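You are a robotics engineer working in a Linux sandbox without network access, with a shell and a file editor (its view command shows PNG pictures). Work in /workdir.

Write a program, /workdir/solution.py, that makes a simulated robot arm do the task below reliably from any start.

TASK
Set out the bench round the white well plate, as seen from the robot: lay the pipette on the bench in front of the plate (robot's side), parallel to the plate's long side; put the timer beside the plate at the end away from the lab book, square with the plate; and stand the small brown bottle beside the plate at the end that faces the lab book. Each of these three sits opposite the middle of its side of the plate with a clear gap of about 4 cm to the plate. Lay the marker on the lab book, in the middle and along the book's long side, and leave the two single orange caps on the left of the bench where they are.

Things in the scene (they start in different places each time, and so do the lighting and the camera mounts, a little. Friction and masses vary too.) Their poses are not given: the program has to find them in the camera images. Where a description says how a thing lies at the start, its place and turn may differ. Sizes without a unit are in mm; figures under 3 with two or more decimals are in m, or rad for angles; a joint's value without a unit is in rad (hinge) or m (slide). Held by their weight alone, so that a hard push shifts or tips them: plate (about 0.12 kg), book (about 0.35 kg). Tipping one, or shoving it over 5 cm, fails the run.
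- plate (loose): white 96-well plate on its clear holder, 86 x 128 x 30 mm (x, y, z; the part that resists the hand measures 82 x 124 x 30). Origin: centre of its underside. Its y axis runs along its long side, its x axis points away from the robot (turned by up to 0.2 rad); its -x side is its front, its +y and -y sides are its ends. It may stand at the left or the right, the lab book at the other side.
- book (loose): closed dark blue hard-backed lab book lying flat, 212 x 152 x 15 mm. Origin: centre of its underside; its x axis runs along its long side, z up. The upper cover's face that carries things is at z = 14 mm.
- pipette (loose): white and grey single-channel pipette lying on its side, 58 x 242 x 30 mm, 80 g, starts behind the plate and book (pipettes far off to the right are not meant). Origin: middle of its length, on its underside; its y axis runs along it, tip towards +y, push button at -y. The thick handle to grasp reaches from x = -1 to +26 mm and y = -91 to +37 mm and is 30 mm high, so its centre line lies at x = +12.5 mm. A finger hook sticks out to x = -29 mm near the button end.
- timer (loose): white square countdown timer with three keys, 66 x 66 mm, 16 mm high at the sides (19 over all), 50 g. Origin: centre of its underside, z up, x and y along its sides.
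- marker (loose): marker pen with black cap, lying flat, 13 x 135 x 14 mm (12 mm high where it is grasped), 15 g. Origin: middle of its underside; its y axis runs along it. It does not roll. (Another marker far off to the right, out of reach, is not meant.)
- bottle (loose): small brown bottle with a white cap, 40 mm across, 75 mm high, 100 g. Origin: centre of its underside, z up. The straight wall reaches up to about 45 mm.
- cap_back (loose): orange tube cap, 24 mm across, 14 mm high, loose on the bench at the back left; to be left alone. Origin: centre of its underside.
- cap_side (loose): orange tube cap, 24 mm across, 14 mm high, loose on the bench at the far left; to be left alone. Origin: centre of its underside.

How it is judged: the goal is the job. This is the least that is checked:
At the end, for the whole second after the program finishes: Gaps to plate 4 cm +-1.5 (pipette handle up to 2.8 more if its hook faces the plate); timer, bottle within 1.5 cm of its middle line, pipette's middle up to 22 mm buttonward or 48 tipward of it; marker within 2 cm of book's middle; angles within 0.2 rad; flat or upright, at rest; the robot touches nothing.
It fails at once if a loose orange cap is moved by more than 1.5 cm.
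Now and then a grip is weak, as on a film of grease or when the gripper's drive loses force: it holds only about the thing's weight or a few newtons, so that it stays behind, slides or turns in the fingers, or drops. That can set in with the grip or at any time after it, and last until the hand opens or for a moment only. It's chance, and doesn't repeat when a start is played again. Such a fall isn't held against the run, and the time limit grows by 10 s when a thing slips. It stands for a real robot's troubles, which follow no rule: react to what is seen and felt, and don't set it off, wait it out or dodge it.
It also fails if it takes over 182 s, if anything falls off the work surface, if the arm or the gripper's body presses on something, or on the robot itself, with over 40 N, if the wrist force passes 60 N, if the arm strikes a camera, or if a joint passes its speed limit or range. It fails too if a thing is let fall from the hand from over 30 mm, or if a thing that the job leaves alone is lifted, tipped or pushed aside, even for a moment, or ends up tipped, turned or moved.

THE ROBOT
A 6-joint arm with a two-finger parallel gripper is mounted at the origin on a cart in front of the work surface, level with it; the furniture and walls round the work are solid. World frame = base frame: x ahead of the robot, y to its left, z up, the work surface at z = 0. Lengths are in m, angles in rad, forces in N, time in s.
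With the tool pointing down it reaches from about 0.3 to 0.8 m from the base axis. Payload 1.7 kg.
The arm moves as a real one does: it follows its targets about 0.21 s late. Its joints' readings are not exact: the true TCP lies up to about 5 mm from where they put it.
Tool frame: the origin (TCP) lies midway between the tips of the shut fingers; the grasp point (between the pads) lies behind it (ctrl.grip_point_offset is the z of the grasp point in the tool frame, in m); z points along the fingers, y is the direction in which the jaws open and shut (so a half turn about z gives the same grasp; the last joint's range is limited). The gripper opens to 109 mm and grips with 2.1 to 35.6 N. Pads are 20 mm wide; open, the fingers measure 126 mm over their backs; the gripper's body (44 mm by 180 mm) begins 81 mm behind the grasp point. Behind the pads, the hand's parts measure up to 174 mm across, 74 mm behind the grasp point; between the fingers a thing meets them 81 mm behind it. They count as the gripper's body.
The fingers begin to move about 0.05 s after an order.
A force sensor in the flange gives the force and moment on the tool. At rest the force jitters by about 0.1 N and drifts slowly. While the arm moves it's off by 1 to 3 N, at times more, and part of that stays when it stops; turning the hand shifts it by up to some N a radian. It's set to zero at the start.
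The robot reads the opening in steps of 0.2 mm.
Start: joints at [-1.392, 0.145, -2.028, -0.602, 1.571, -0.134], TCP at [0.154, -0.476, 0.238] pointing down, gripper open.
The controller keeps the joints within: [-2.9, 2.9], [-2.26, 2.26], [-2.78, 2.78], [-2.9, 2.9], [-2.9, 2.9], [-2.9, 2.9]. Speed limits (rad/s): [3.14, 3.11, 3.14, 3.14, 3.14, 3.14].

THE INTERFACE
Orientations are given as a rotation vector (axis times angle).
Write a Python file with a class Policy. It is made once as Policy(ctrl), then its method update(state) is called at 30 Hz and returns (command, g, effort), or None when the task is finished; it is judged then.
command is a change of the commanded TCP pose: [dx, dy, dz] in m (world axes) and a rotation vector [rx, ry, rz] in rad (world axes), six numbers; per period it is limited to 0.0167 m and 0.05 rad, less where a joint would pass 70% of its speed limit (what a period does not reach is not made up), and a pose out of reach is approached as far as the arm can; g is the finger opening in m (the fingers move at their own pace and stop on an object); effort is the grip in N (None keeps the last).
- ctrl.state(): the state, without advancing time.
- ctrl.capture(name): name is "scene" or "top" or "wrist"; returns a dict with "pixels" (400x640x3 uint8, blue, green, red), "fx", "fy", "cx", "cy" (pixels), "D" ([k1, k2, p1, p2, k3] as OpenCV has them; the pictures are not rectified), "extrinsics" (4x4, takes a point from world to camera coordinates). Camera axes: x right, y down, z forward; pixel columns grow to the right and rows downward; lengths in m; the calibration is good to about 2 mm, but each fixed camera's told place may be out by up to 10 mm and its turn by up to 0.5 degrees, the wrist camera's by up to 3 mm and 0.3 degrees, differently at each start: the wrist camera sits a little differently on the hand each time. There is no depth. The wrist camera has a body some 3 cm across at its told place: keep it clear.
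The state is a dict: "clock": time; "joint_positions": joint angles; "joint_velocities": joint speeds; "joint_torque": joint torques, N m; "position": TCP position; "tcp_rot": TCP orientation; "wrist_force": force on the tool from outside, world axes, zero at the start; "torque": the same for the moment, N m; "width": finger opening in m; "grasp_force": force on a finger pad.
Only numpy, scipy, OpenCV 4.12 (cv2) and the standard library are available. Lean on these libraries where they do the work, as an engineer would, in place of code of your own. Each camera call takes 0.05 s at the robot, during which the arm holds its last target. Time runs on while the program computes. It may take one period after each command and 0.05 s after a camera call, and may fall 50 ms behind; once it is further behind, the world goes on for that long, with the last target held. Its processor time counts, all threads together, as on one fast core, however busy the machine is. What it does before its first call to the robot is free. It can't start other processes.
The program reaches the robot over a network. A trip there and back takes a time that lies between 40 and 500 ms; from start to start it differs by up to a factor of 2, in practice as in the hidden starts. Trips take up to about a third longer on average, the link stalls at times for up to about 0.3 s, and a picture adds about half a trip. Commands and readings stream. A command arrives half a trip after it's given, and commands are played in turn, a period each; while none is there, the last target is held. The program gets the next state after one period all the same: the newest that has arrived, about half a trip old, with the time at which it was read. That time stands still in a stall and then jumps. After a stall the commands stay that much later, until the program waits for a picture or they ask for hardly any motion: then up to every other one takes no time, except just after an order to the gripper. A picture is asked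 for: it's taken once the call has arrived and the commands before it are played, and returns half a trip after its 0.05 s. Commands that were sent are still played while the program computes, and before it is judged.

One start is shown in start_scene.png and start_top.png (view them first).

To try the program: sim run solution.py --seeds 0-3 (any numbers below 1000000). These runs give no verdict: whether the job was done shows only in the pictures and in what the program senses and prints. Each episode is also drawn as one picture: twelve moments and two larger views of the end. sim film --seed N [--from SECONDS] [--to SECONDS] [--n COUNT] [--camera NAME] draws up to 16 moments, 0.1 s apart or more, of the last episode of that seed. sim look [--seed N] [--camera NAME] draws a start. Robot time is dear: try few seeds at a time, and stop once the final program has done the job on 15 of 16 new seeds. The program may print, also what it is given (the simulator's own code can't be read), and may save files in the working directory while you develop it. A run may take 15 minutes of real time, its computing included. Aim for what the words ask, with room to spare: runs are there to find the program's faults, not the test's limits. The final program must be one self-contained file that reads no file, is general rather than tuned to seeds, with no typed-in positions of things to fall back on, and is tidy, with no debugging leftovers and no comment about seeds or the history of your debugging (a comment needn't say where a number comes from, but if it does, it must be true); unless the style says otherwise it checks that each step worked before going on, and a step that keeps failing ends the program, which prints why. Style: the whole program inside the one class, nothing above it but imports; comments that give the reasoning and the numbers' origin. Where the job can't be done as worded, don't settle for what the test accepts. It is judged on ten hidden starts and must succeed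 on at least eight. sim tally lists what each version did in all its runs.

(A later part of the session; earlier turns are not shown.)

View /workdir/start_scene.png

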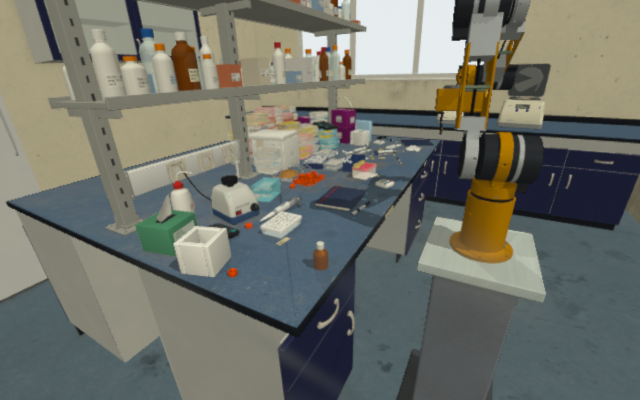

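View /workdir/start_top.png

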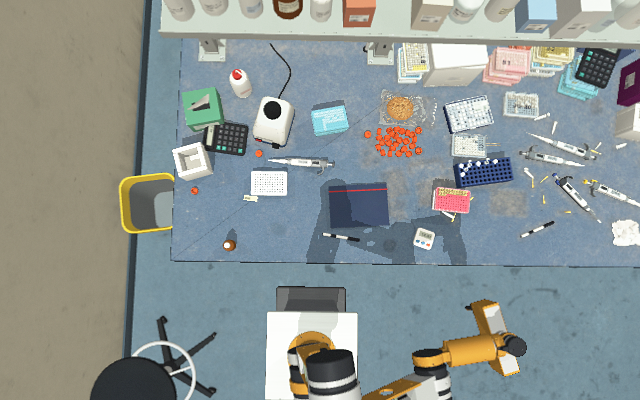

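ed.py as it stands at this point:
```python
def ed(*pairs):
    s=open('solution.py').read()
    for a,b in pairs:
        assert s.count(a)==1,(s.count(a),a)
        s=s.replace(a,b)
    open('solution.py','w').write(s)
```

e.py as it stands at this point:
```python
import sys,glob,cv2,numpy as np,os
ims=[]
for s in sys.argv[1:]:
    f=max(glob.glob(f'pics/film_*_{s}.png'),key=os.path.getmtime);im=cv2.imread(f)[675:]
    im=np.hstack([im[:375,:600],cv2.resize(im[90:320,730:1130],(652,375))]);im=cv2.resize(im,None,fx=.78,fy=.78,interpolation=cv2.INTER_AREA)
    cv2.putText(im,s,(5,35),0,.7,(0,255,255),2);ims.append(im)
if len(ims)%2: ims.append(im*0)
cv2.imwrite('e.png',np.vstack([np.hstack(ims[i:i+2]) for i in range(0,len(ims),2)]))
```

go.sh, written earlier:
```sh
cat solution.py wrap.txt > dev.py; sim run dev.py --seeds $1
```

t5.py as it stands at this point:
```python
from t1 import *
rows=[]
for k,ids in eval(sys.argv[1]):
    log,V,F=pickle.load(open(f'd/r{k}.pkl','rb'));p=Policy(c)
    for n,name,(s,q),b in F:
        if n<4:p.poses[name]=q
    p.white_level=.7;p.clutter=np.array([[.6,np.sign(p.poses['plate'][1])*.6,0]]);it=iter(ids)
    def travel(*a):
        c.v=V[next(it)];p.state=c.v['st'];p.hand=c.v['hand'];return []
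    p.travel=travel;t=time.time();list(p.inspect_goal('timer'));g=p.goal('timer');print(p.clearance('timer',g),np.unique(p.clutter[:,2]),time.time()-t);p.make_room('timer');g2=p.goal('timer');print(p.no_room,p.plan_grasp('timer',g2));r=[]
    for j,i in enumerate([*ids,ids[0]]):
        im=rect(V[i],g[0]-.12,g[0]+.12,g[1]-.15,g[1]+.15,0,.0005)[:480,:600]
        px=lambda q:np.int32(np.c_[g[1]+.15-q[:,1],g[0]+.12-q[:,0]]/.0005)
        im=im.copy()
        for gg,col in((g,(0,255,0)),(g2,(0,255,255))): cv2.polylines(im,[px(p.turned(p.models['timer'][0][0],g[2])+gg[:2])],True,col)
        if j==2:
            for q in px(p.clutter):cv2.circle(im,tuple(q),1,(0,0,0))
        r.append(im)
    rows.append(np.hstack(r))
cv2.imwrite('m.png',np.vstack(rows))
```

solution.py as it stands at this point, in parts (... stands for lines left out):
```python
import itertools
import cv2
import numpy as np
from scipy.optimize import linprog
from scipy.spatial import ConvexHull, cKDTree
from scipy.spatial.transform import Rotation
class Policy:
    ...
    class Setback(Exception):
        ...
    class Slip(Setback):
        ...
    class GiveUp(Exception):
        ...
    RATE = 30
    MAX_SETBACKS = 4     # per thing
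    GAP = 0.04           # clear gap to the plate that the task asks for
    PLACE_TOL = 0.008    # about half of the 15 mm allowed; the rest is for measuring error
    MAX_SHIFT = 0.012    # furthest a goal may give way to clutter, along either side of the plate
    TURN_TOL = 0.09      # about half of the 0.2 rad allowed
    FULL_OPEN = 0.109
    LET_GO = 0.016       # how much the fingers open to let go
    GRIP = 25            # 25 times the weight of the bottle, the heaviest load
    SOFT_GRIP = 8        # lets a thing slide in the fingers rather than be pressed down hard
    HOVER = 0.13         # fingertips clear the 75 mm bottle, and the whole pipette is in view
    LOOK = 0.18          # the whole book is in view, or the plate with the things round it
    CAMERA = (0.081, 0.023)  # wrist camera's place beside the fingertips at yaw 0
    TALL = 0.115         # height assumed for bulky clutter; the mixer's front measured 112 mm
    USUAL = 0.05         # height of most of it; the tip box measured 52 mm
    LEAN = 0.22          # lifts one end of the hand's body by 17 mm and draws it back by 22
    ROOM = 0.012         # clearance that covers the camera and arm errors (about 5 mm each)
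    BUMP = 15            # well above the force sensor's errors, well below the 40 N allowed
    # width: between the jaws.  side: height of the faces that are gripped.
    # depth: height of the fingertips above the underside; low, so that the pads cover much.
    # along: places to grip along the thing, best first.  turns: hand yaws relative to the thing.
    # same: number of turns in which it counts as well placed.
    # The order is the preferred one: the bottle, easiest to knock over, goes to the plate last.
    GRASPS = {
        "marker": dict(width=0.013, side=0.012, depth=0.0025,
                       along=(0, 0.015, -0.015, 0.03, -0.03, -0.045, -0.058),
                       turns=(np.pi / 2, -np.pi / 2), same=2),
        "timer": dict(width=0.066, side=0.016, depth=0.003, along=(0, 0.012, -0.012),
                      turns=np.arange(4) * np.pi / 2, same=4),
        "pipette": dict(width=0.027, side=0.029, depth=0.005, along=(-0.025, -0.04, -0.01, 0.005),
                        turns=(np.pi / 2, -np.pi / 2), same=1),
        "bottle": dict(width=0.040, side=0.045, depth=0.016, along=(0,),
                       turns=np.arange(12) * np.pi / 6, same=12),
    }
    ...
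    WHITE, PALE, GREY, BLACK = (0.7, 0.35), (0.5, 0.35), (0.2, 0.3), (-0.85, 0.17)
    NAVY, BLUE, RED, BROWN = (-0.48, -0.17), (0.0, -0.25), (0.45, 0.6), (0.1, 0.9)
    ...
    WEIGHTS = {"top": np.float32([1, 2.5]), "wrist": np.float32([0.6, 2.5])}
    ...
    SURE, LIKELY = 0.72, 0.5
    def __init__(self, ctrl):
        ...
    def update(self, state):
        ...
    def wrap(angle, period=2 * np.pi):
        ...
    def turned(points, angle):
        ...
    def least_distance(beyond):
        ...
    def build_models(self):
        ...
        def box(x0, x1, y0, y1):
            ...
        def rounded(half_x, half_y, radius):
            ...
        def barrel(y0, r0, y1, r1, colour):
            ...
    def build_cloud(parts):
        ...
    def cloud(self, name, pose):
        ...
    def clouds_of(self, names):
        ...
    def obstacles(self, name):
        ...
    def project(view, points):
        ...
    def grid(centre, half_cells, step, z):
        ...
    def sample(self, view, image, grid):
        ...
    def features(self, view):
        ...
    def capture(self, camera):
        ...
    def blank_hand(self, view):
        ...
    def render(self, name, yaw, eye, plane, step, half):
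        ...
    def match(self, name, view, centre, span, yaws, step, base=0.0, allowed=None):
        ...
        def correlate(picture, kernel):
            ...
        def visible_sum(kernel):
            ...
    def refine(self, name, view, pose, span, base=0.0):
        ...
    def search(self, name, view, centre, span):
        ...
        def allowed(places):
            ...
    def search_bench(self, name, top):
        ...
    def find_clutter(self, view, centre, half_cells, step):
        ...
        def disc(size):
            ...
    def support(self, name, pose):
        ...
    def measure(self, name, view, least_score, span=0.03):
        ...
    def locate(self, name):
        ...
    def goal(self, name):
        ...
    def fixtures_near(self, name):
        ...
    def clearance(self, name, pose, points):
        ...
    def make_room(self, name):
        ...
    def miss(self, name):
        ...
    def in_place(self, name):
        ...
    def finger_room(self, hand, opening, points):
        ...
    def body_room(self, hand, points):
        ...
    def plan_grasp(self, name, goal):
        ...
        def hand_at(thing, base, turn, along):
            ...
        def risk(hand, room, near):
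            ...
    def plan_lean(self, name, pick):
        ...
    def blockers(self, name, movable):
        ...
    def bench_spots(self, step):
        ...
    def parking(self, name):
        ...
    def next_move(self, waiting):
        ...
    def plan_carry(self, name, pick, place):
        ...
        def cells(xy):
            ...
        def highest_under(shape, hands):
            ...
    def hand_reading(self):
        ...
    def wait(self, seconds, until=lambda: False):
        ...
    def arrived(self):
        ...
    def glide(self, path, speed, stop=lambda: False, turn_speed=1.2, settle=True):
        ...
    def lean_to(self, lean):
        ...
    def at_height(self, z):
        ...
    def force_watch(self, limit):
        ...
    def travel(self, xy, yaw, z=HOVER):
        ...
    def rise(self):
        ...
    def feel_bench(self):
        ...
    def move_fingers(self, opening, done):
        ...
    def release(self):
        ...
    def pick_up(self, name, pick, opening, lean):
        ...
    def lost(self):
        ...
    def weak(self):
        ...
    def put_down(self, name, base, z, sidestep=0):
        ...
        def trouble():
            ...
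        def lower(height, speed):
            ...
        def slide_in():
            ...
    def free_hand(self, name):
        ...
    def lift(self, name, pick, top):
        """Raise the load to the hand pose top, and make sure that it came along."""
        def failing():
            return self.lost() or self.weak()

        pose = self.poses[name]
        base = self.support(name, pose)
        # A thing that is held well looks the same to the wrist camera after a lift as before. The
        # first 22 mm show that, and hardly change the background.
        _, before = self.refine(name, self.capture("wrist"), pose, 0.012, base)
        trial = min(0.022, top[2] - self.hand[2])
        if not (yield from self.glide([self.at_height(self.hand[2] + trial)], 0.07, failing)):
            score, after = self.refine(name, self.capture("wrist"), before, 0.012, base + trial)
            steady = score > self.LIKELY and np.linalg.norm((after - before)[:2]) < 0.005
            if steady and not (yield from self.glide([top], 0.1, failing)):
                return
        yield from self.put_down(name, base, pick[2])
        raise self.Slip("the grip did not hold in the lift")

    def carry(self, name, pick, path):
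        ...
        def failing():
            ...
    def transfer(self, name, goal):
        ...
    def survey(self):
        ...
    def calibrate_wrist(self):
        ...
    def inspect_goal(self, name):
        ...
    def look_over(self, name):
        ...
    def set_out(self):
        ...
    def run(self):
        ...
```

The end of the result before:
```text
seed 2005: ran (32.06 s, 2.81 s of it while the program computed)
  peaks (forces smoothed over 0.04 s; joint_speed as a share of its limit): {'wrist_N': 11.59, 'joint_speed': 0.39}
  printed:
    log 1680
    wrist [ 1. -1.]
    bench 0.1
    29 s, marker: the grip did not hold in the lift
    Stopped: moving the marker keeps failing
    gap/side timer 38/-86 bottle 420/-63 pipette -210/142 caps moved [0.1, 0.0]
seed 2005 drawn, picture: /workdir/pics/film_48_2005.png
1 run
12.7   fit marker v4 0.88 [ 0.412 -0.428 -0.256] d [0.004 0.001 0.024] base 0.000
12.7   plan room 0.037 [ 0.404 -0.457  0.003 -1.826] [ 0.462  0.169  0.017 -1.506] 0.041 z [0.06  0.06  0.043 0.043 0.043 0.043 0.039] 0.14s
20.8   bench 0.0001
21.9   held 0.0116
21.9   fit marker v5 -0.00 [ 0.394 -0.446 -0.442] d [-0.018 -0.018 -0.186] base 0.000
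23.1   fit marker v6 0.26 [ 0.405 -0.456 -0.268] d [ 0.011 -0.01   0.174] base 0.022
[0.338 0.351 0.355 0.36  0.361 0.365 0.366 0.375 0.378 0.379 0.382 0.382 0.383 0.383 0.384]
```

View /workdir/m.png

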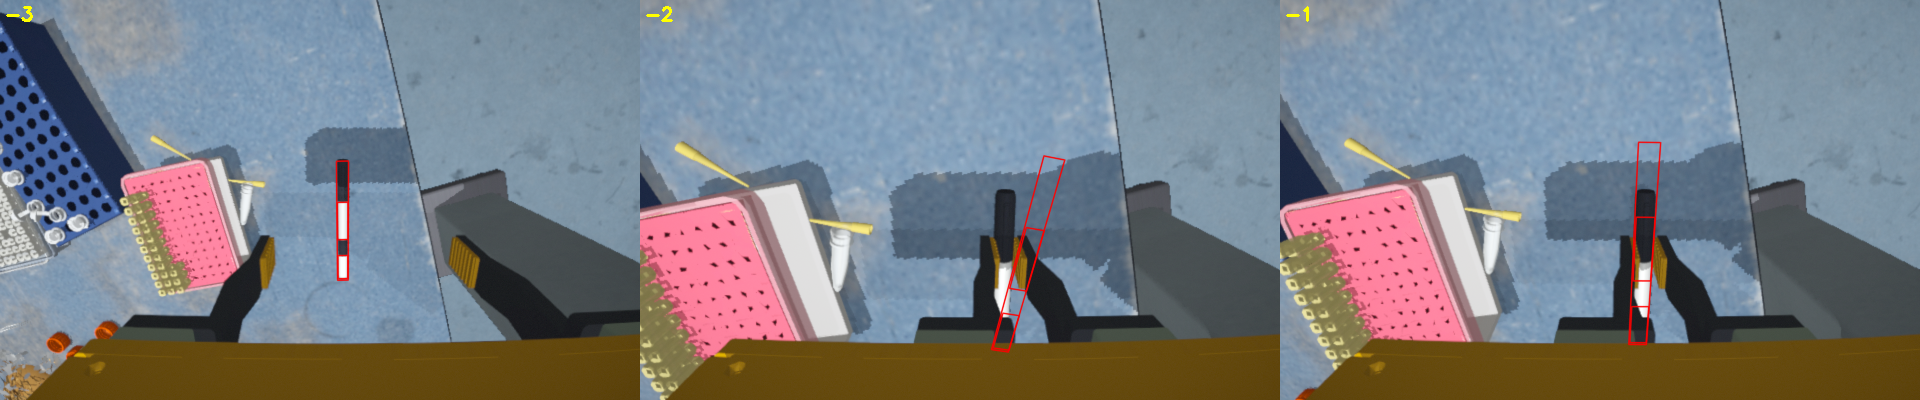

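```bash
cd /workdir; python3 - <<'E'
from ed import ed
ed(('''hardly change the background.
        _, before =''','''hardly change the background. If the hand hides too much of the
        # thing, the fingers' width and force must tell alone.
        clarity, before ='''),
('if steady and not (yield','if (steady or clarity < self.SURE) and not (yield'),
('along=(0, 0.015, -0.015, 0.03, -0.03, -0.045, -0.058)','along=(0, 0.015, -0.015, -0.03, -0.045, -0.058)'))
E
sim run solution.py --seeds 2005 | grep -v drawn; sim run solution.py --seeds 3000-3007 | grep -v drawn; python3 e.py 2005 $(seq 3000 3007)
```

View /workdir/e.png

```text
seed 2005: ran (92.86 s, 5.28 s of it while the program computed)
  peaks (forces smoothed over 0.04 s; joint_speed as a share of its limit): {'wrist_N': 8.5, 'joint_speed': 0.51}
  printed:
    Done; off by marker 0 mm 0.00 rad, timer 2 mm 0.01 rad, pipette 1 mm 0.01 rad, bottle 1 mm 0.00 rad
1 run
seed 3000: ran (95.87 s, 5.01 s of it while the program computed)
  peaks (forces smoothed over 0.04 s; joint_speed as a share of its limit): {'wrist_N': 17.24, 'joint_speed': 0.55}
  printed:
    Done; off by marker 1 mm 0.00 rad, timer 4 mm 0.01 rad, pipette 3 mm 0.01 rad, bottle 1 mm 0.00 rad
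seed 3001: ran (95.32 s, 4.21 s of it while the program computed)
  peaks (forces smoothed over 0.04 s; joint_speed as a share of its limit): {'wrist_N': 11.22, 'joint_speed': 0.55}
  printed:
    Done; off by marker 1 mm 0.01 rad, timer 2 mm 0.00 rad, pipette 0 mm 0.00 rad, bottle 1 mm 0.00 rad
seed 3002: ran (97.41 s, 4.52 s of it while the program computed)
  peaks (forces smoothed over 0.04 s; joint_speed as a share of its limit): {'wrist_N': 16.07, 'joint_speed': 0.37}
  printed:
    Done; off by marker 1 mm 0.01 rad, timer 2 mm 0.01 rad, pipette 3 mm 0.00 rad, bottle 1 mm 0.00 rad
seed 3003: ran (113.61 s, 4.59 s of it while the program computed)
  peaks (forces smoothed over 0.04 s; joint_speed as a share of its limit): {'wrist_N': 14.91, 'joint_speed': 0.47}
  printed:
    Done; off by marker 1 mm 0.00 rad, timer 1 mm 0.01 rad, pipette 1 mm 0.00 rad, bottle 3 mm 0.00 rad
seed 3004: ran (132.82 s, 6.97 s of it while the program computed)
  peaks (forces smoothed over 0.04 s; joint_speed as a share of its limit): {'wrist_N': 13.04, 'joint_speed': 0.45}
  printed:
    69 s, pipette: the grip did not hold in the lift
    102 s, bottle: the grip did not hold in the lift
    111 s, bottle: the grip did not hold in the lift
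    Done; off by marker 0 mm 0.00 rad, timer 2 mm 0.01 rad, pipette 2 mm 0.00 rad, bottle 2 mm 0.00 rad
seed 3005: ran (110.87 s, 5.28 s of it while the program computed)
  peaks (forces smoothed over 0.04 s; joint_speed as a share of its limit): {'wrist_N': 11.49, 'joint_speed': 0.51}
  printed:
    The timer goes 2 mm from its proper place, to keep clear of something that stands there.
    Done; off by marker 1 mm 0.00 rad, timer 3 mm 0.01 rad, pipette 0 mm 0.00 rad, bottle 1 mm 0.00 rad
seed 3006: ran (112.39 s, 6.58 s of it while the program computed)
  peaks (forces smoothed over 0.04 s; joint_speed as a share of its limit): {'wrist_N': 10.74, 'joint_speed': 0.45}
  printed:
    46 s, timer: the grip did not hold in the lift
    73 s, pipette: the grip did not hold in the lift
    Done; off by marker 0 mm 0.00 rad, timer 1 mm 0.00 rad, pipette 1 mm 0.00 rad, bottle 1 mm 0.00 rad
seed 3007: ran (124.72 s, 6.28 s of it while the program computed)
  peaks (forces smoothed over 0.04 s; joint_speed as a share of its limit): {'wrist_N': 17.1, 'joint_speed': 0.37}
  printed:
    31 s, marker: the grip did not hold in the lift
    45 s, marker: the grip did not hold in the lift
    Done; off by marker 1 mm 0.01 rad, timer 4 mm 0.01 rad, pipette 2 mm 0.00 rad, bottle 1 mm 0.00 rad
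8 run
```

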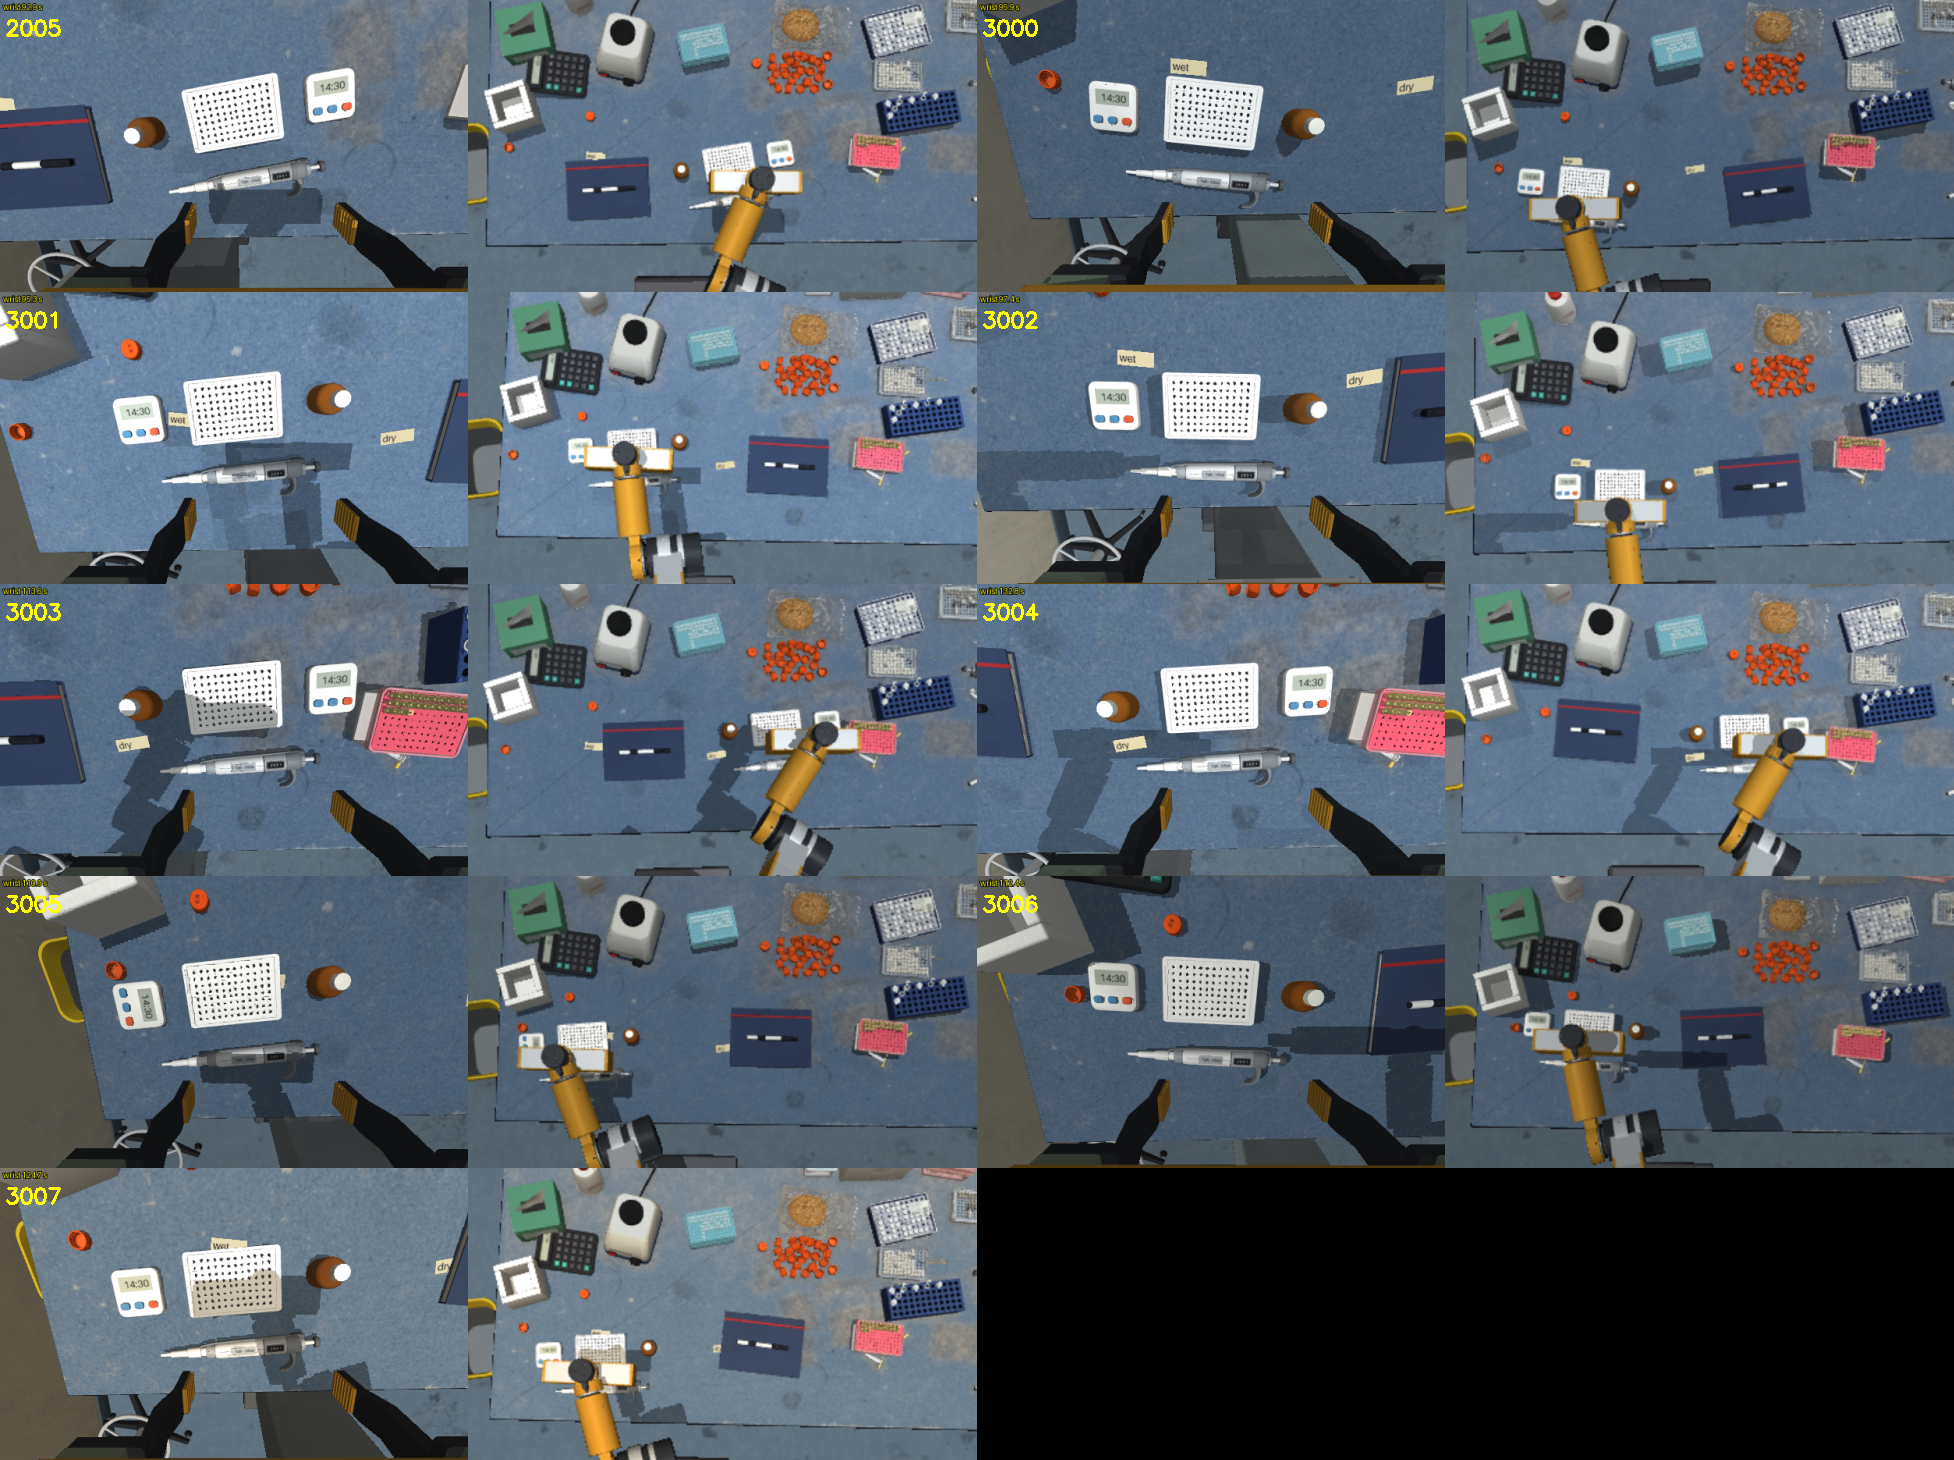

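```bash
cd /workdir; g(){ sim film --seed $1 --from $2 --to $3 --n 8 --camera wrist | sed 's/picture: //'; }; python3 -c "
import cv2,sys,numpy as np
cv2.imwrite('a.png',np.vstack([cv2.imread(f) for f in sys.argv[1:]]))" $(g 3004 97.5 101.7) $(g 3004 106.5 110.7) $(g 3007 24.5 30.1) $(g 3007 37.5 43.8); sim run solution.py --seeds 3008-3015 | grep -v drawn; python3 e.py $(seq 3008 3015)
```

View /workdir/a.png

View /workdir/e.png

```text
seed 3008: ran (76.57 s, 4.28 s of it while the program computed)
  peaks (forces smoothed over 0.04 s; joint_speed as a share of its limit): {'wrist_N': 13.09, 'joint_speed': 0.45}
  printed:
    Stopped: something stands where the timer should go; the rest is set out
seed 3009: ran (98.3 s, 5.59 s of it while the program computed)
  peaks (forces smoothed over 0.04 s; joint_speed as a share of its limit): {'wrist_N': 16.23, 'joint_speed': 0.4}
  printed:
    41 s, timer: the grip did not hold in the lift
    Done; off by marker 1 mm 0.01 rad, timer 1 mm 0.00 rad, pipette 1 mm 0.00 rad, bottle 2 mm 0.00 rad
seed 3010: ran (111.99 s, 4.76 s of it while the program computed)
  peaks (forces smoothed over 0.04 s; joint_speed as a share of its limit): {'wrist_N': 18.21, 'joint_speed': 0.38}
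  printed:
    51 s, timer: the grip did not hold in the lift
    67 s, timer: the grip did not hold on the way
    Stopped: something stands where the bottle should go; the rest is set out
seed 3011: ran (106.3 s, 5.22 s of it while the program computed)
  peaks (forces smoothed over 0.04 s; joint_speed as a share of its limit): {'wrist_N': 13.47, 'joint_speed': 0.4}
  printed:
    25 s, marker: the grip did not hold in the lift
    Done; off by marker 0 mm 0.00 rad, timer 1 mm 0.02 rad, pipette 1 mm 0.01 rad, bottle 3 mm 0.00 rad
seed 3012: ran (102.5 s, 6.35 s of it while the program computed)
  peaks (forces smoothed over 0.04 s; joint_speed as a share of its limit): {'wrist_N': 13.23, 'joint_speed': 0.54}
  printed:
    25 s, marker: the grip did not hold in the lift
    Done; off by marker 1 mm 0.00 rad, timer 1 mm 0.01 rad, pipette 1 mm 0.01 rad, bottle 3 mm 0.00 rad
seed 3013: ran (108.88 s, 5.18 s of it while the program computed)
  peaks (forces smoothed over 0.04 s; joint_speed as a share of its limit): {'wrist_N': 15.07, 'joint_speed': 0.47}
  printed:
    42 s, timer: the grip did not hold in the lift
    Done; off by marker 1 mm 0.00 rad, timer 2 mm 0.01 rad, pipette 2 mm 0.00 rad, bottle 2 mm 0.00 rad
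seed 3014: ran (99.17 s, 6.01 s of it while the program computed)
  peaks (forces smoothed over 0.04 s; joint_speed as a share of its limit): {'wrist_N': 14.02, 'joint_speed': 0.55}
  printed:
    74 s, pipette: the grip did not hold in the lift
    Done; off by marker 1 mm 0.01 rad, timer 3 mm 0.01 rad, pipette 2 mm 0.00 rad, bottle 2 mm 0.00 rad
seed 3015: ran (104.99 s, 4.91 s of it while the program computed)
  peaks (forces smoothed over 0.04 s; joint_speed as a share of its limit): {'wrist_N': 20.58, 'joint_speed': 0.6}
  printed:
    26 s, marker: the grip did not hold on the way
    Done; off by marker 0 mm 0.00 rad, timer 2 mm 0.02 rad, pipette 0 mm 0.00 rad, bottle 2 mm 0.00 rad
8 run
```

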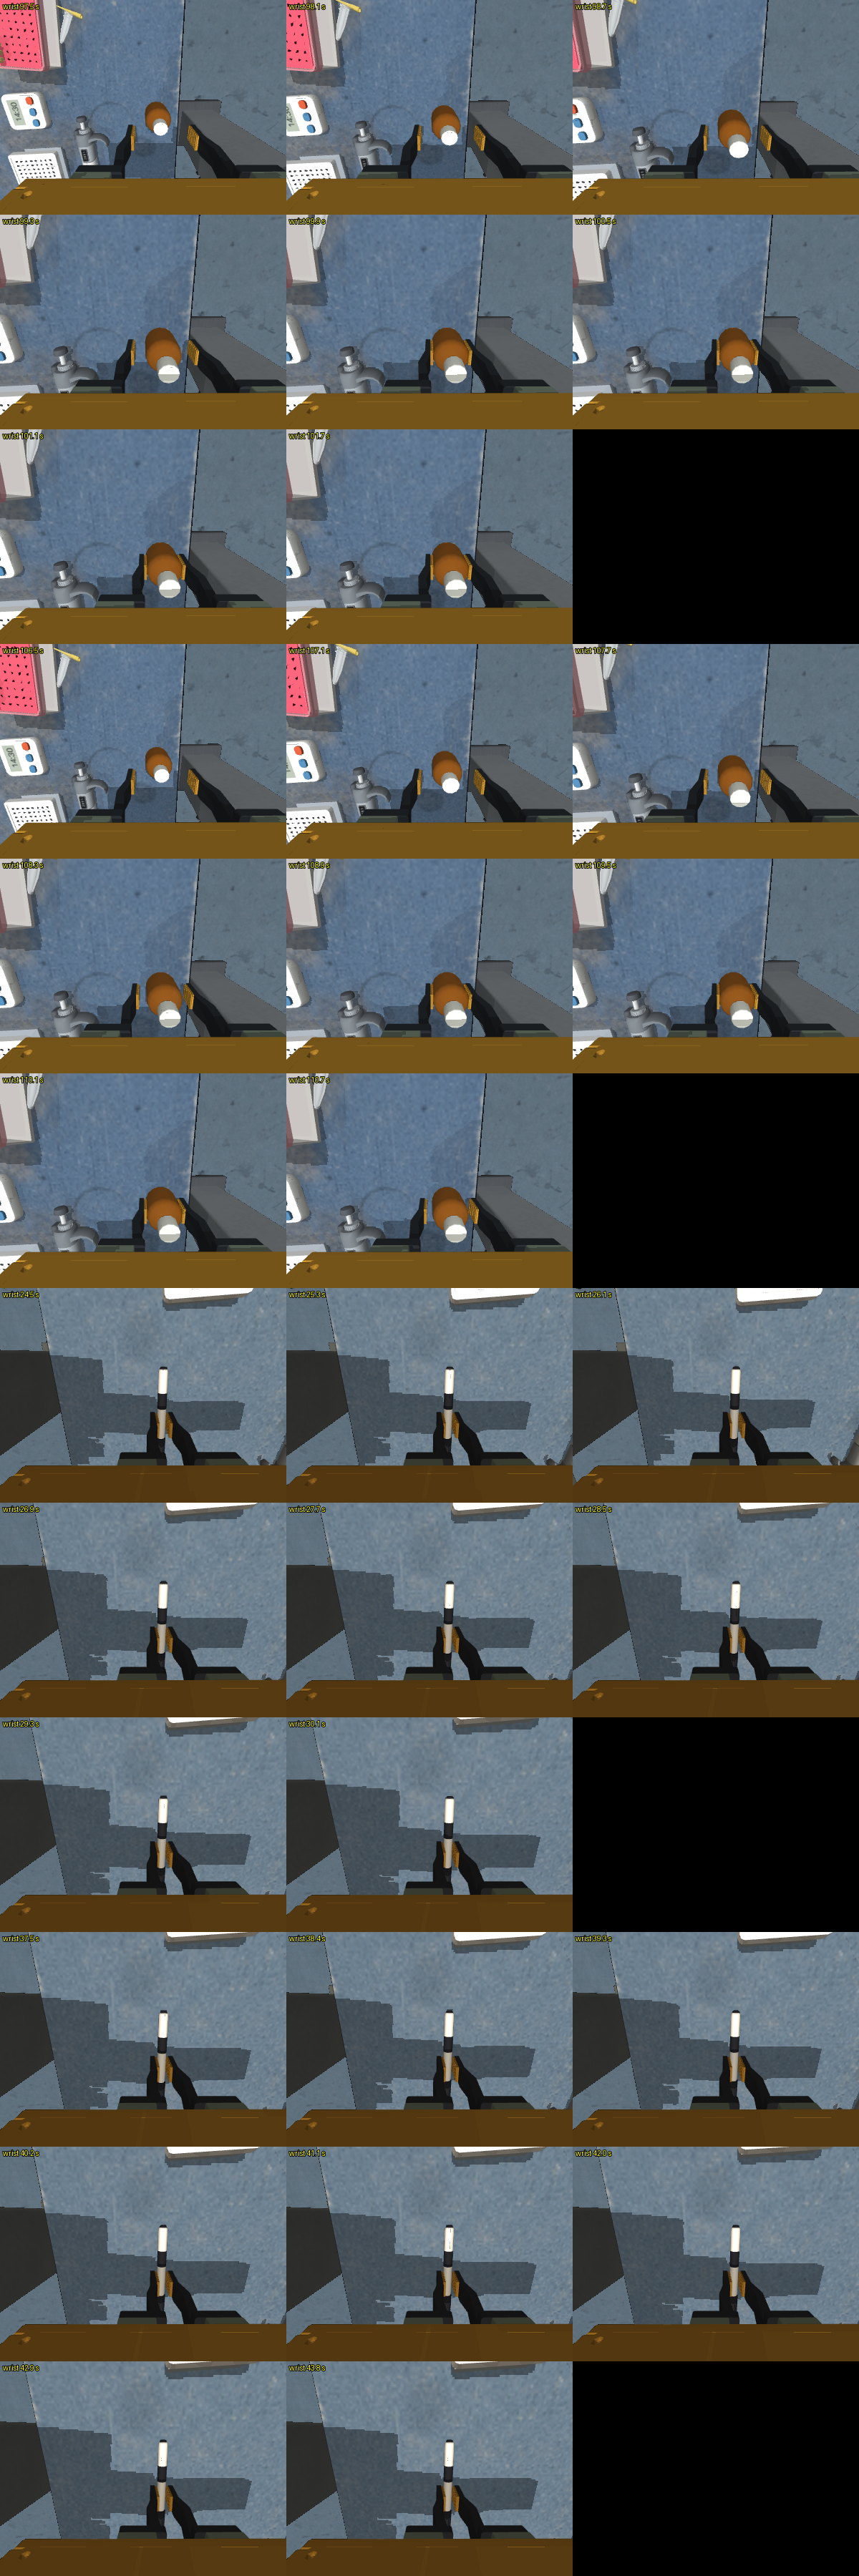

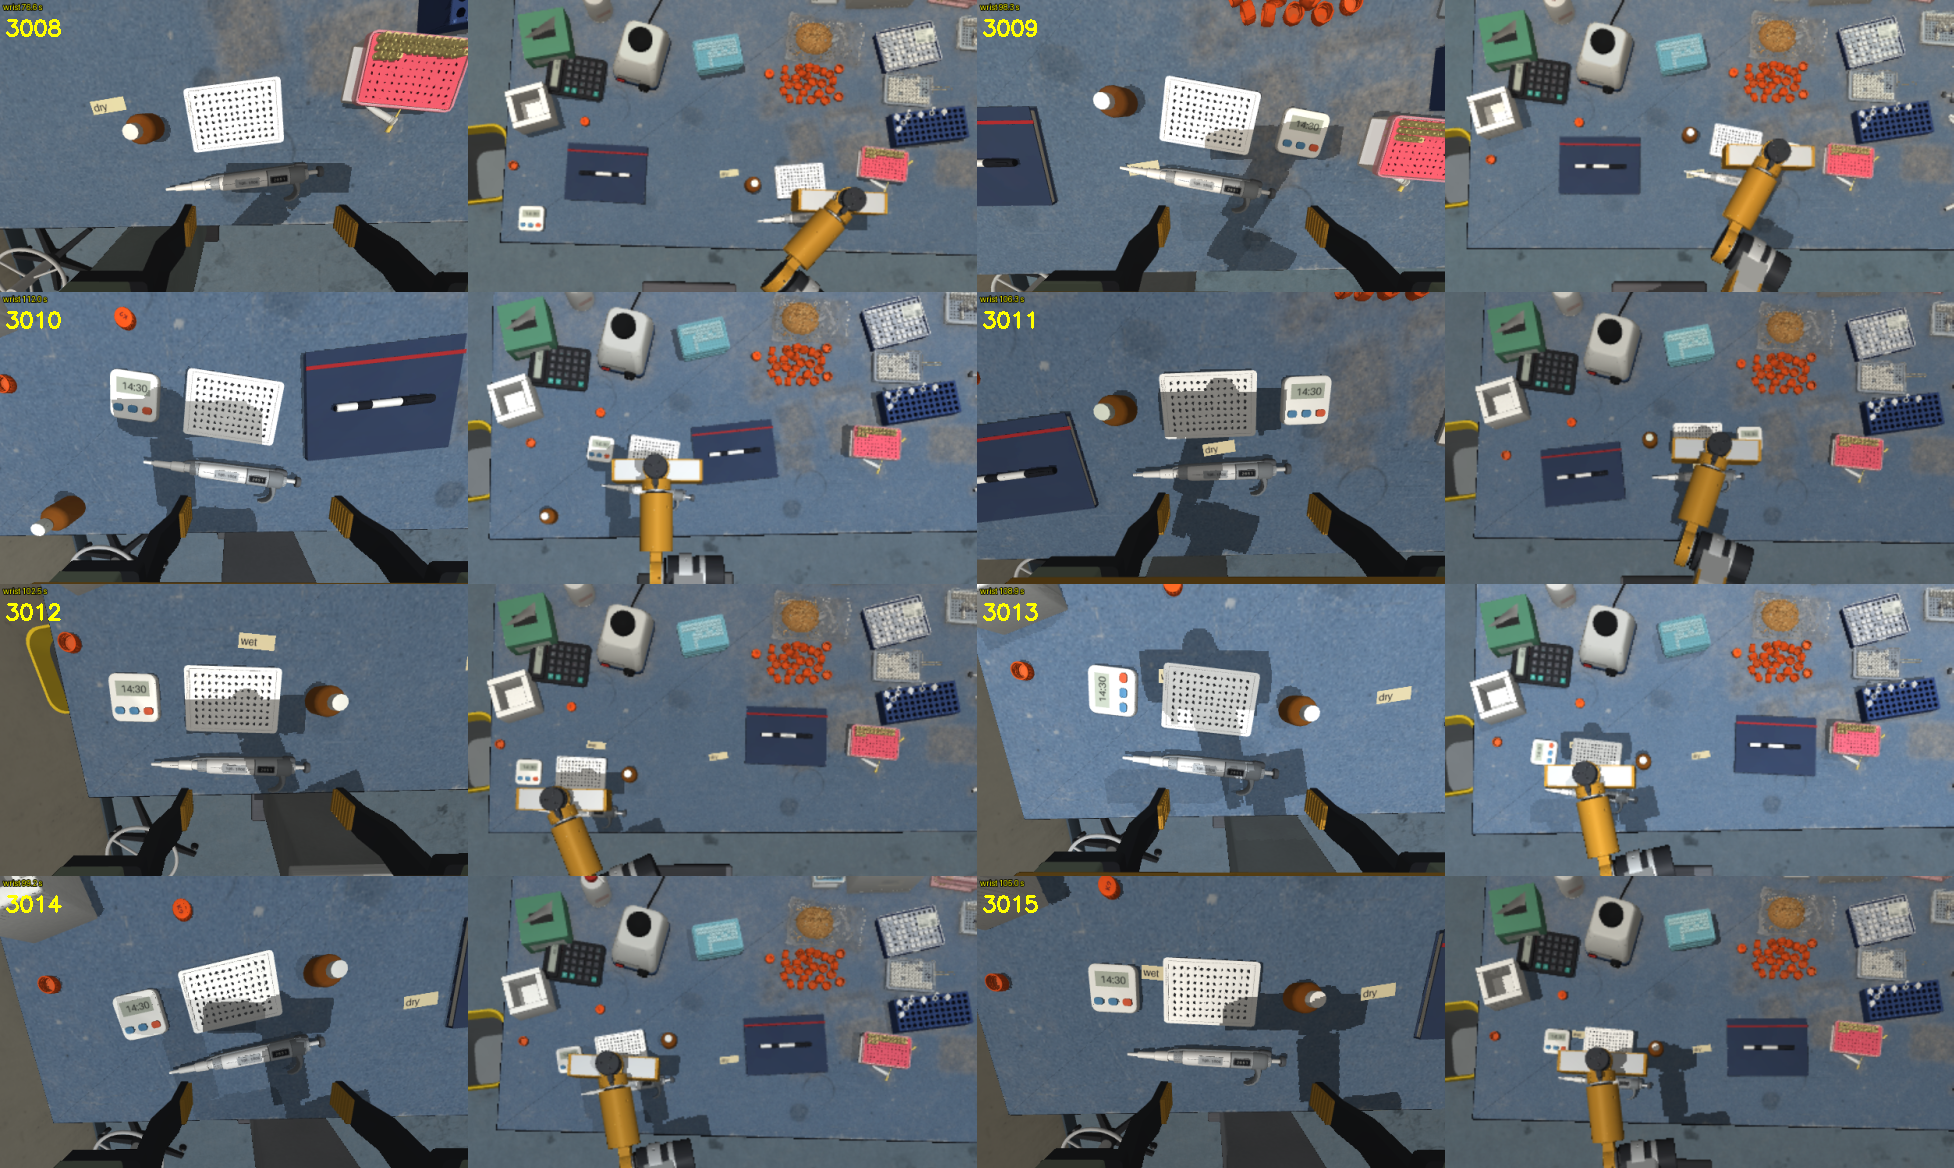

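```bash
cd /workdir; cat >> wrap.txt <<'E'
    def put_down(s,n,*a):
        s.say('  put_down force %.1f width %.4f'%(s.state['grasp_force'],s.state['width'])); yield from super().put_down(n,*a)
E
sh go.sh 3007-3008 | grep -v drawn; for f in $(ls -t d/r*.txt | head -2); do echo $f; grep -E 'put_down|held|fit marker' $f; done; k=$(grep -L 'TRANSFER timer' $(ls -t d/r*.txt | head -2)); k=${k:3:4}; head -12 d/r$k.txt | tail -4
sed -i "s/p.clearance('timer',g)/p.clearance('timer',g,p.fixtures_near('timer'))/" t5.py; python3 t5.py "[('$k',(4,5))]"
python3 - <<'E'
import glob,pickle,numpy as np
np.set_printoptions(precision=1,suppress=True,linewidth=200)
n=0
for f in glob.glob('d/r*.pkl'):
    l=pickle.load(open(f,'rb'))[0]
    d=np.diff(l[:,0])==0;r=np.diff(np.flatnonzero(np.diff(np.r_[0,d,0])))[::2]
    print(f,'stalls>=4 periods',(r>=4).sum(),r.max(initial=0),end=' ')
    c=(l[:,13]==0)&(l[:,12]>.3)&(l[:,12]<7)&(abs(l[:,12]-6)>.03);print('weak samples',c.sum())
E
```

View /workdir/m.png

```text
seed 3007: ran (133.03 s, 8.68 s of it while the program computed)
  peaks (forces smoothed over 0.04 s; joint_speed as a share of its limit): {'wrist_N': 18.08, 'joint_speed': 0.37}
  printed:
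    log 3316
    wrist [0. 1.]
    bench 0.4
    69 s, pipette: the grip did not hold in the lift
    80 s, pipette: the grip did not hold in the lift
    92 s, pipette: the grip did not hold in the lift
    Done; off by marker 3 mm 0.00 rad, timer 3 mm 0.01 rad, pipette 1 mm 0.01 rad, bottle 1 mm 0.00 rad
    gap/side timer 37/-1 bottle 41/1 pipette 39/-1 caps moved [0.0, 0.0]
seed 3008: ran (77.48 s, 4.88 s of it while the program computed)
  peaks (forces smoothed over 0.04 s; joint_speed as a share of its limit): {'wrist_N': 13.09, 'joint_speed': 0.45}
  printed:
    log 4413
    wrist [ 0. -2.]
    timer clearance -20.4 -> -20.4 {}
    bench 0.2
    Stopped: something stands where the timer should go; the rest is set out
    gap/side timer 610/-34 bottle 41/-1 pipette 40/-1 caps moved [0.0, 0.1]
2 run
d/r3316.txt
0.0   fit marker v0 0.90 [ 0.468  0.031 -0.004] d [-0.002 -0.001  0.038] base 0.000
14.1   fit marker v4 0.82 [0.463 0.032 0.01 ] d [0.    0.    0.014] base 0.000
23.2   held 0.0116
23.2   fit marker v5 0.87 [ 0.464  0.03  -0.004] d [ 0.001 -0.001 -0.014] base 0.000
24.5   fit marker v6 0.86 [ 0.463  0.03  -0.004] d [-0.001  0.     0.   ] base 0.022
27.9   put_down force 25.0 width 0.0116
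37.3   fit marker v7 0.82 [ 0.533 -0.187 -0.083] d [ 0.003 -0.001  0.   ] base 0.015
43.9   held 0.0658
50.0   put_down force 25.0 width 0.0658
63.2   held 0.0269
64.7   put_down force 25.0 width 0.0269
74.9   held 0.0269
76.5   put_down force 25.0 width 0.0269
86.6   held 0.0269
88.2   put_down force 24.9 width 0.0269
98.2   held 0.0269
103.7   put_down force 25.0 width 0.0269
118.5   held 0.0394
124.6   put_down force 25.0 width 0.0394
d/r4413.txt
0.0   fit marker v0 0.89 [ 0.405 -0.376 -0.13 ] d [-0.001  0.     0.012] base 0.000
16.4   fit marker v6 0.76 [ 0.397 -0.36  -0.118] d [0.003 0.001 0.012] base 0.000
25.3   held 0.0116
25.3   fit marker v7 0.83 [ 0.399 -0.359 -0.132] d [ 0.002  0.001 -0.014] base 0.000
26.5   fit marker v8 0.80 [ 0.399 -0.359 -0.118] d [0.    0.    0.014] base 0.022
32.1   put_down force 25.0 width 0.0116
38.4   fit marker v9 0.83 [0.503 0.239 3.133] d [-0.001  0.     0.   ] base 0.015
46.1   held 0.0269
51.1   put_down force 24.9 width 0.0269
65.0   held 0.0394
68.6   put_down force 25.0 width 0.0394
9.4   fit book v3 0.94 [ 0.504  0.239 -1.58 ] d [-0.013  0.014  0.012] base 0.000
13.7 TRANSFER marker [ 0.504  0.239 -0.009]
16.4   fit marker v6 0.76 [ 0.397 -0.36  -0.118] d [0.003 0.001 0.012] base 0.000
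16.4   plan room 0.042 [ 0.397 -0.36   0.003 -1.688] [0.504 0.239 0.017 1.562] 0.041 z [0.024 0.054 0.054 0.054 0.054 0.039 0.039] 0.13s
-0.02010949701658149 [0.    0.014 0.115] 0.09075546264648438
['timer'] (np.float64(0.013813506735782834), array([ 0.371,  0.43 ,  0.003, -0.004]), array([ 0.517, -0.392,  0.003, -1.447]), 0.094, array([ 0.519, -0.404,  4.836]))
d/r3373.pkl stalls>=4 periods 0 1 weak samples 3
d/r7423.pkl stalls>=4 periods 1 6 weak samples 27
d/r0503.pkl stalls>=4 periods 1 6 weak samples 4
d/r6672.pkl stalls>=4 periods 0 0 weak samples 4
d/r8579.pkl stalls>=4 periods 3 7 weak samples 6
d/r3317.pkl stalls>=4 periods 1 5 weak samples 4
d/r7226.pkl stalls>=4 periods 1 7 weak samples 1
d/r4081.pkl stalls>=4 periods 1 6 weak samples 3
d/r1874.pkl stalls>=4 periods 1 6 weak samples 1
d/r3316.pkl stalls>=4 periods 1 5 weak samples 6
d/r5928.pkl stalls>=4 periods 0 0 weak samples 0
d/r3232.pkl stalls>=4 periods 0 2 weak samples 8
d/r1753.pkl stalls>=4 periods 2 7 weak samples 1
d/r1680.pkl stalls>=4 periods 0 3 weak samples 4
d/r6741.pkl stalls>=4 periods 0 0 weak samples 43
d/r4413.pkl stalls>=4 periods 1 4 weak samples 2
d/r2964.pkl stalls>=4 periods 0 1 weak samples 7
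d/r6991.pkl stalls>=4 periods 1 4 weak samples 3
```

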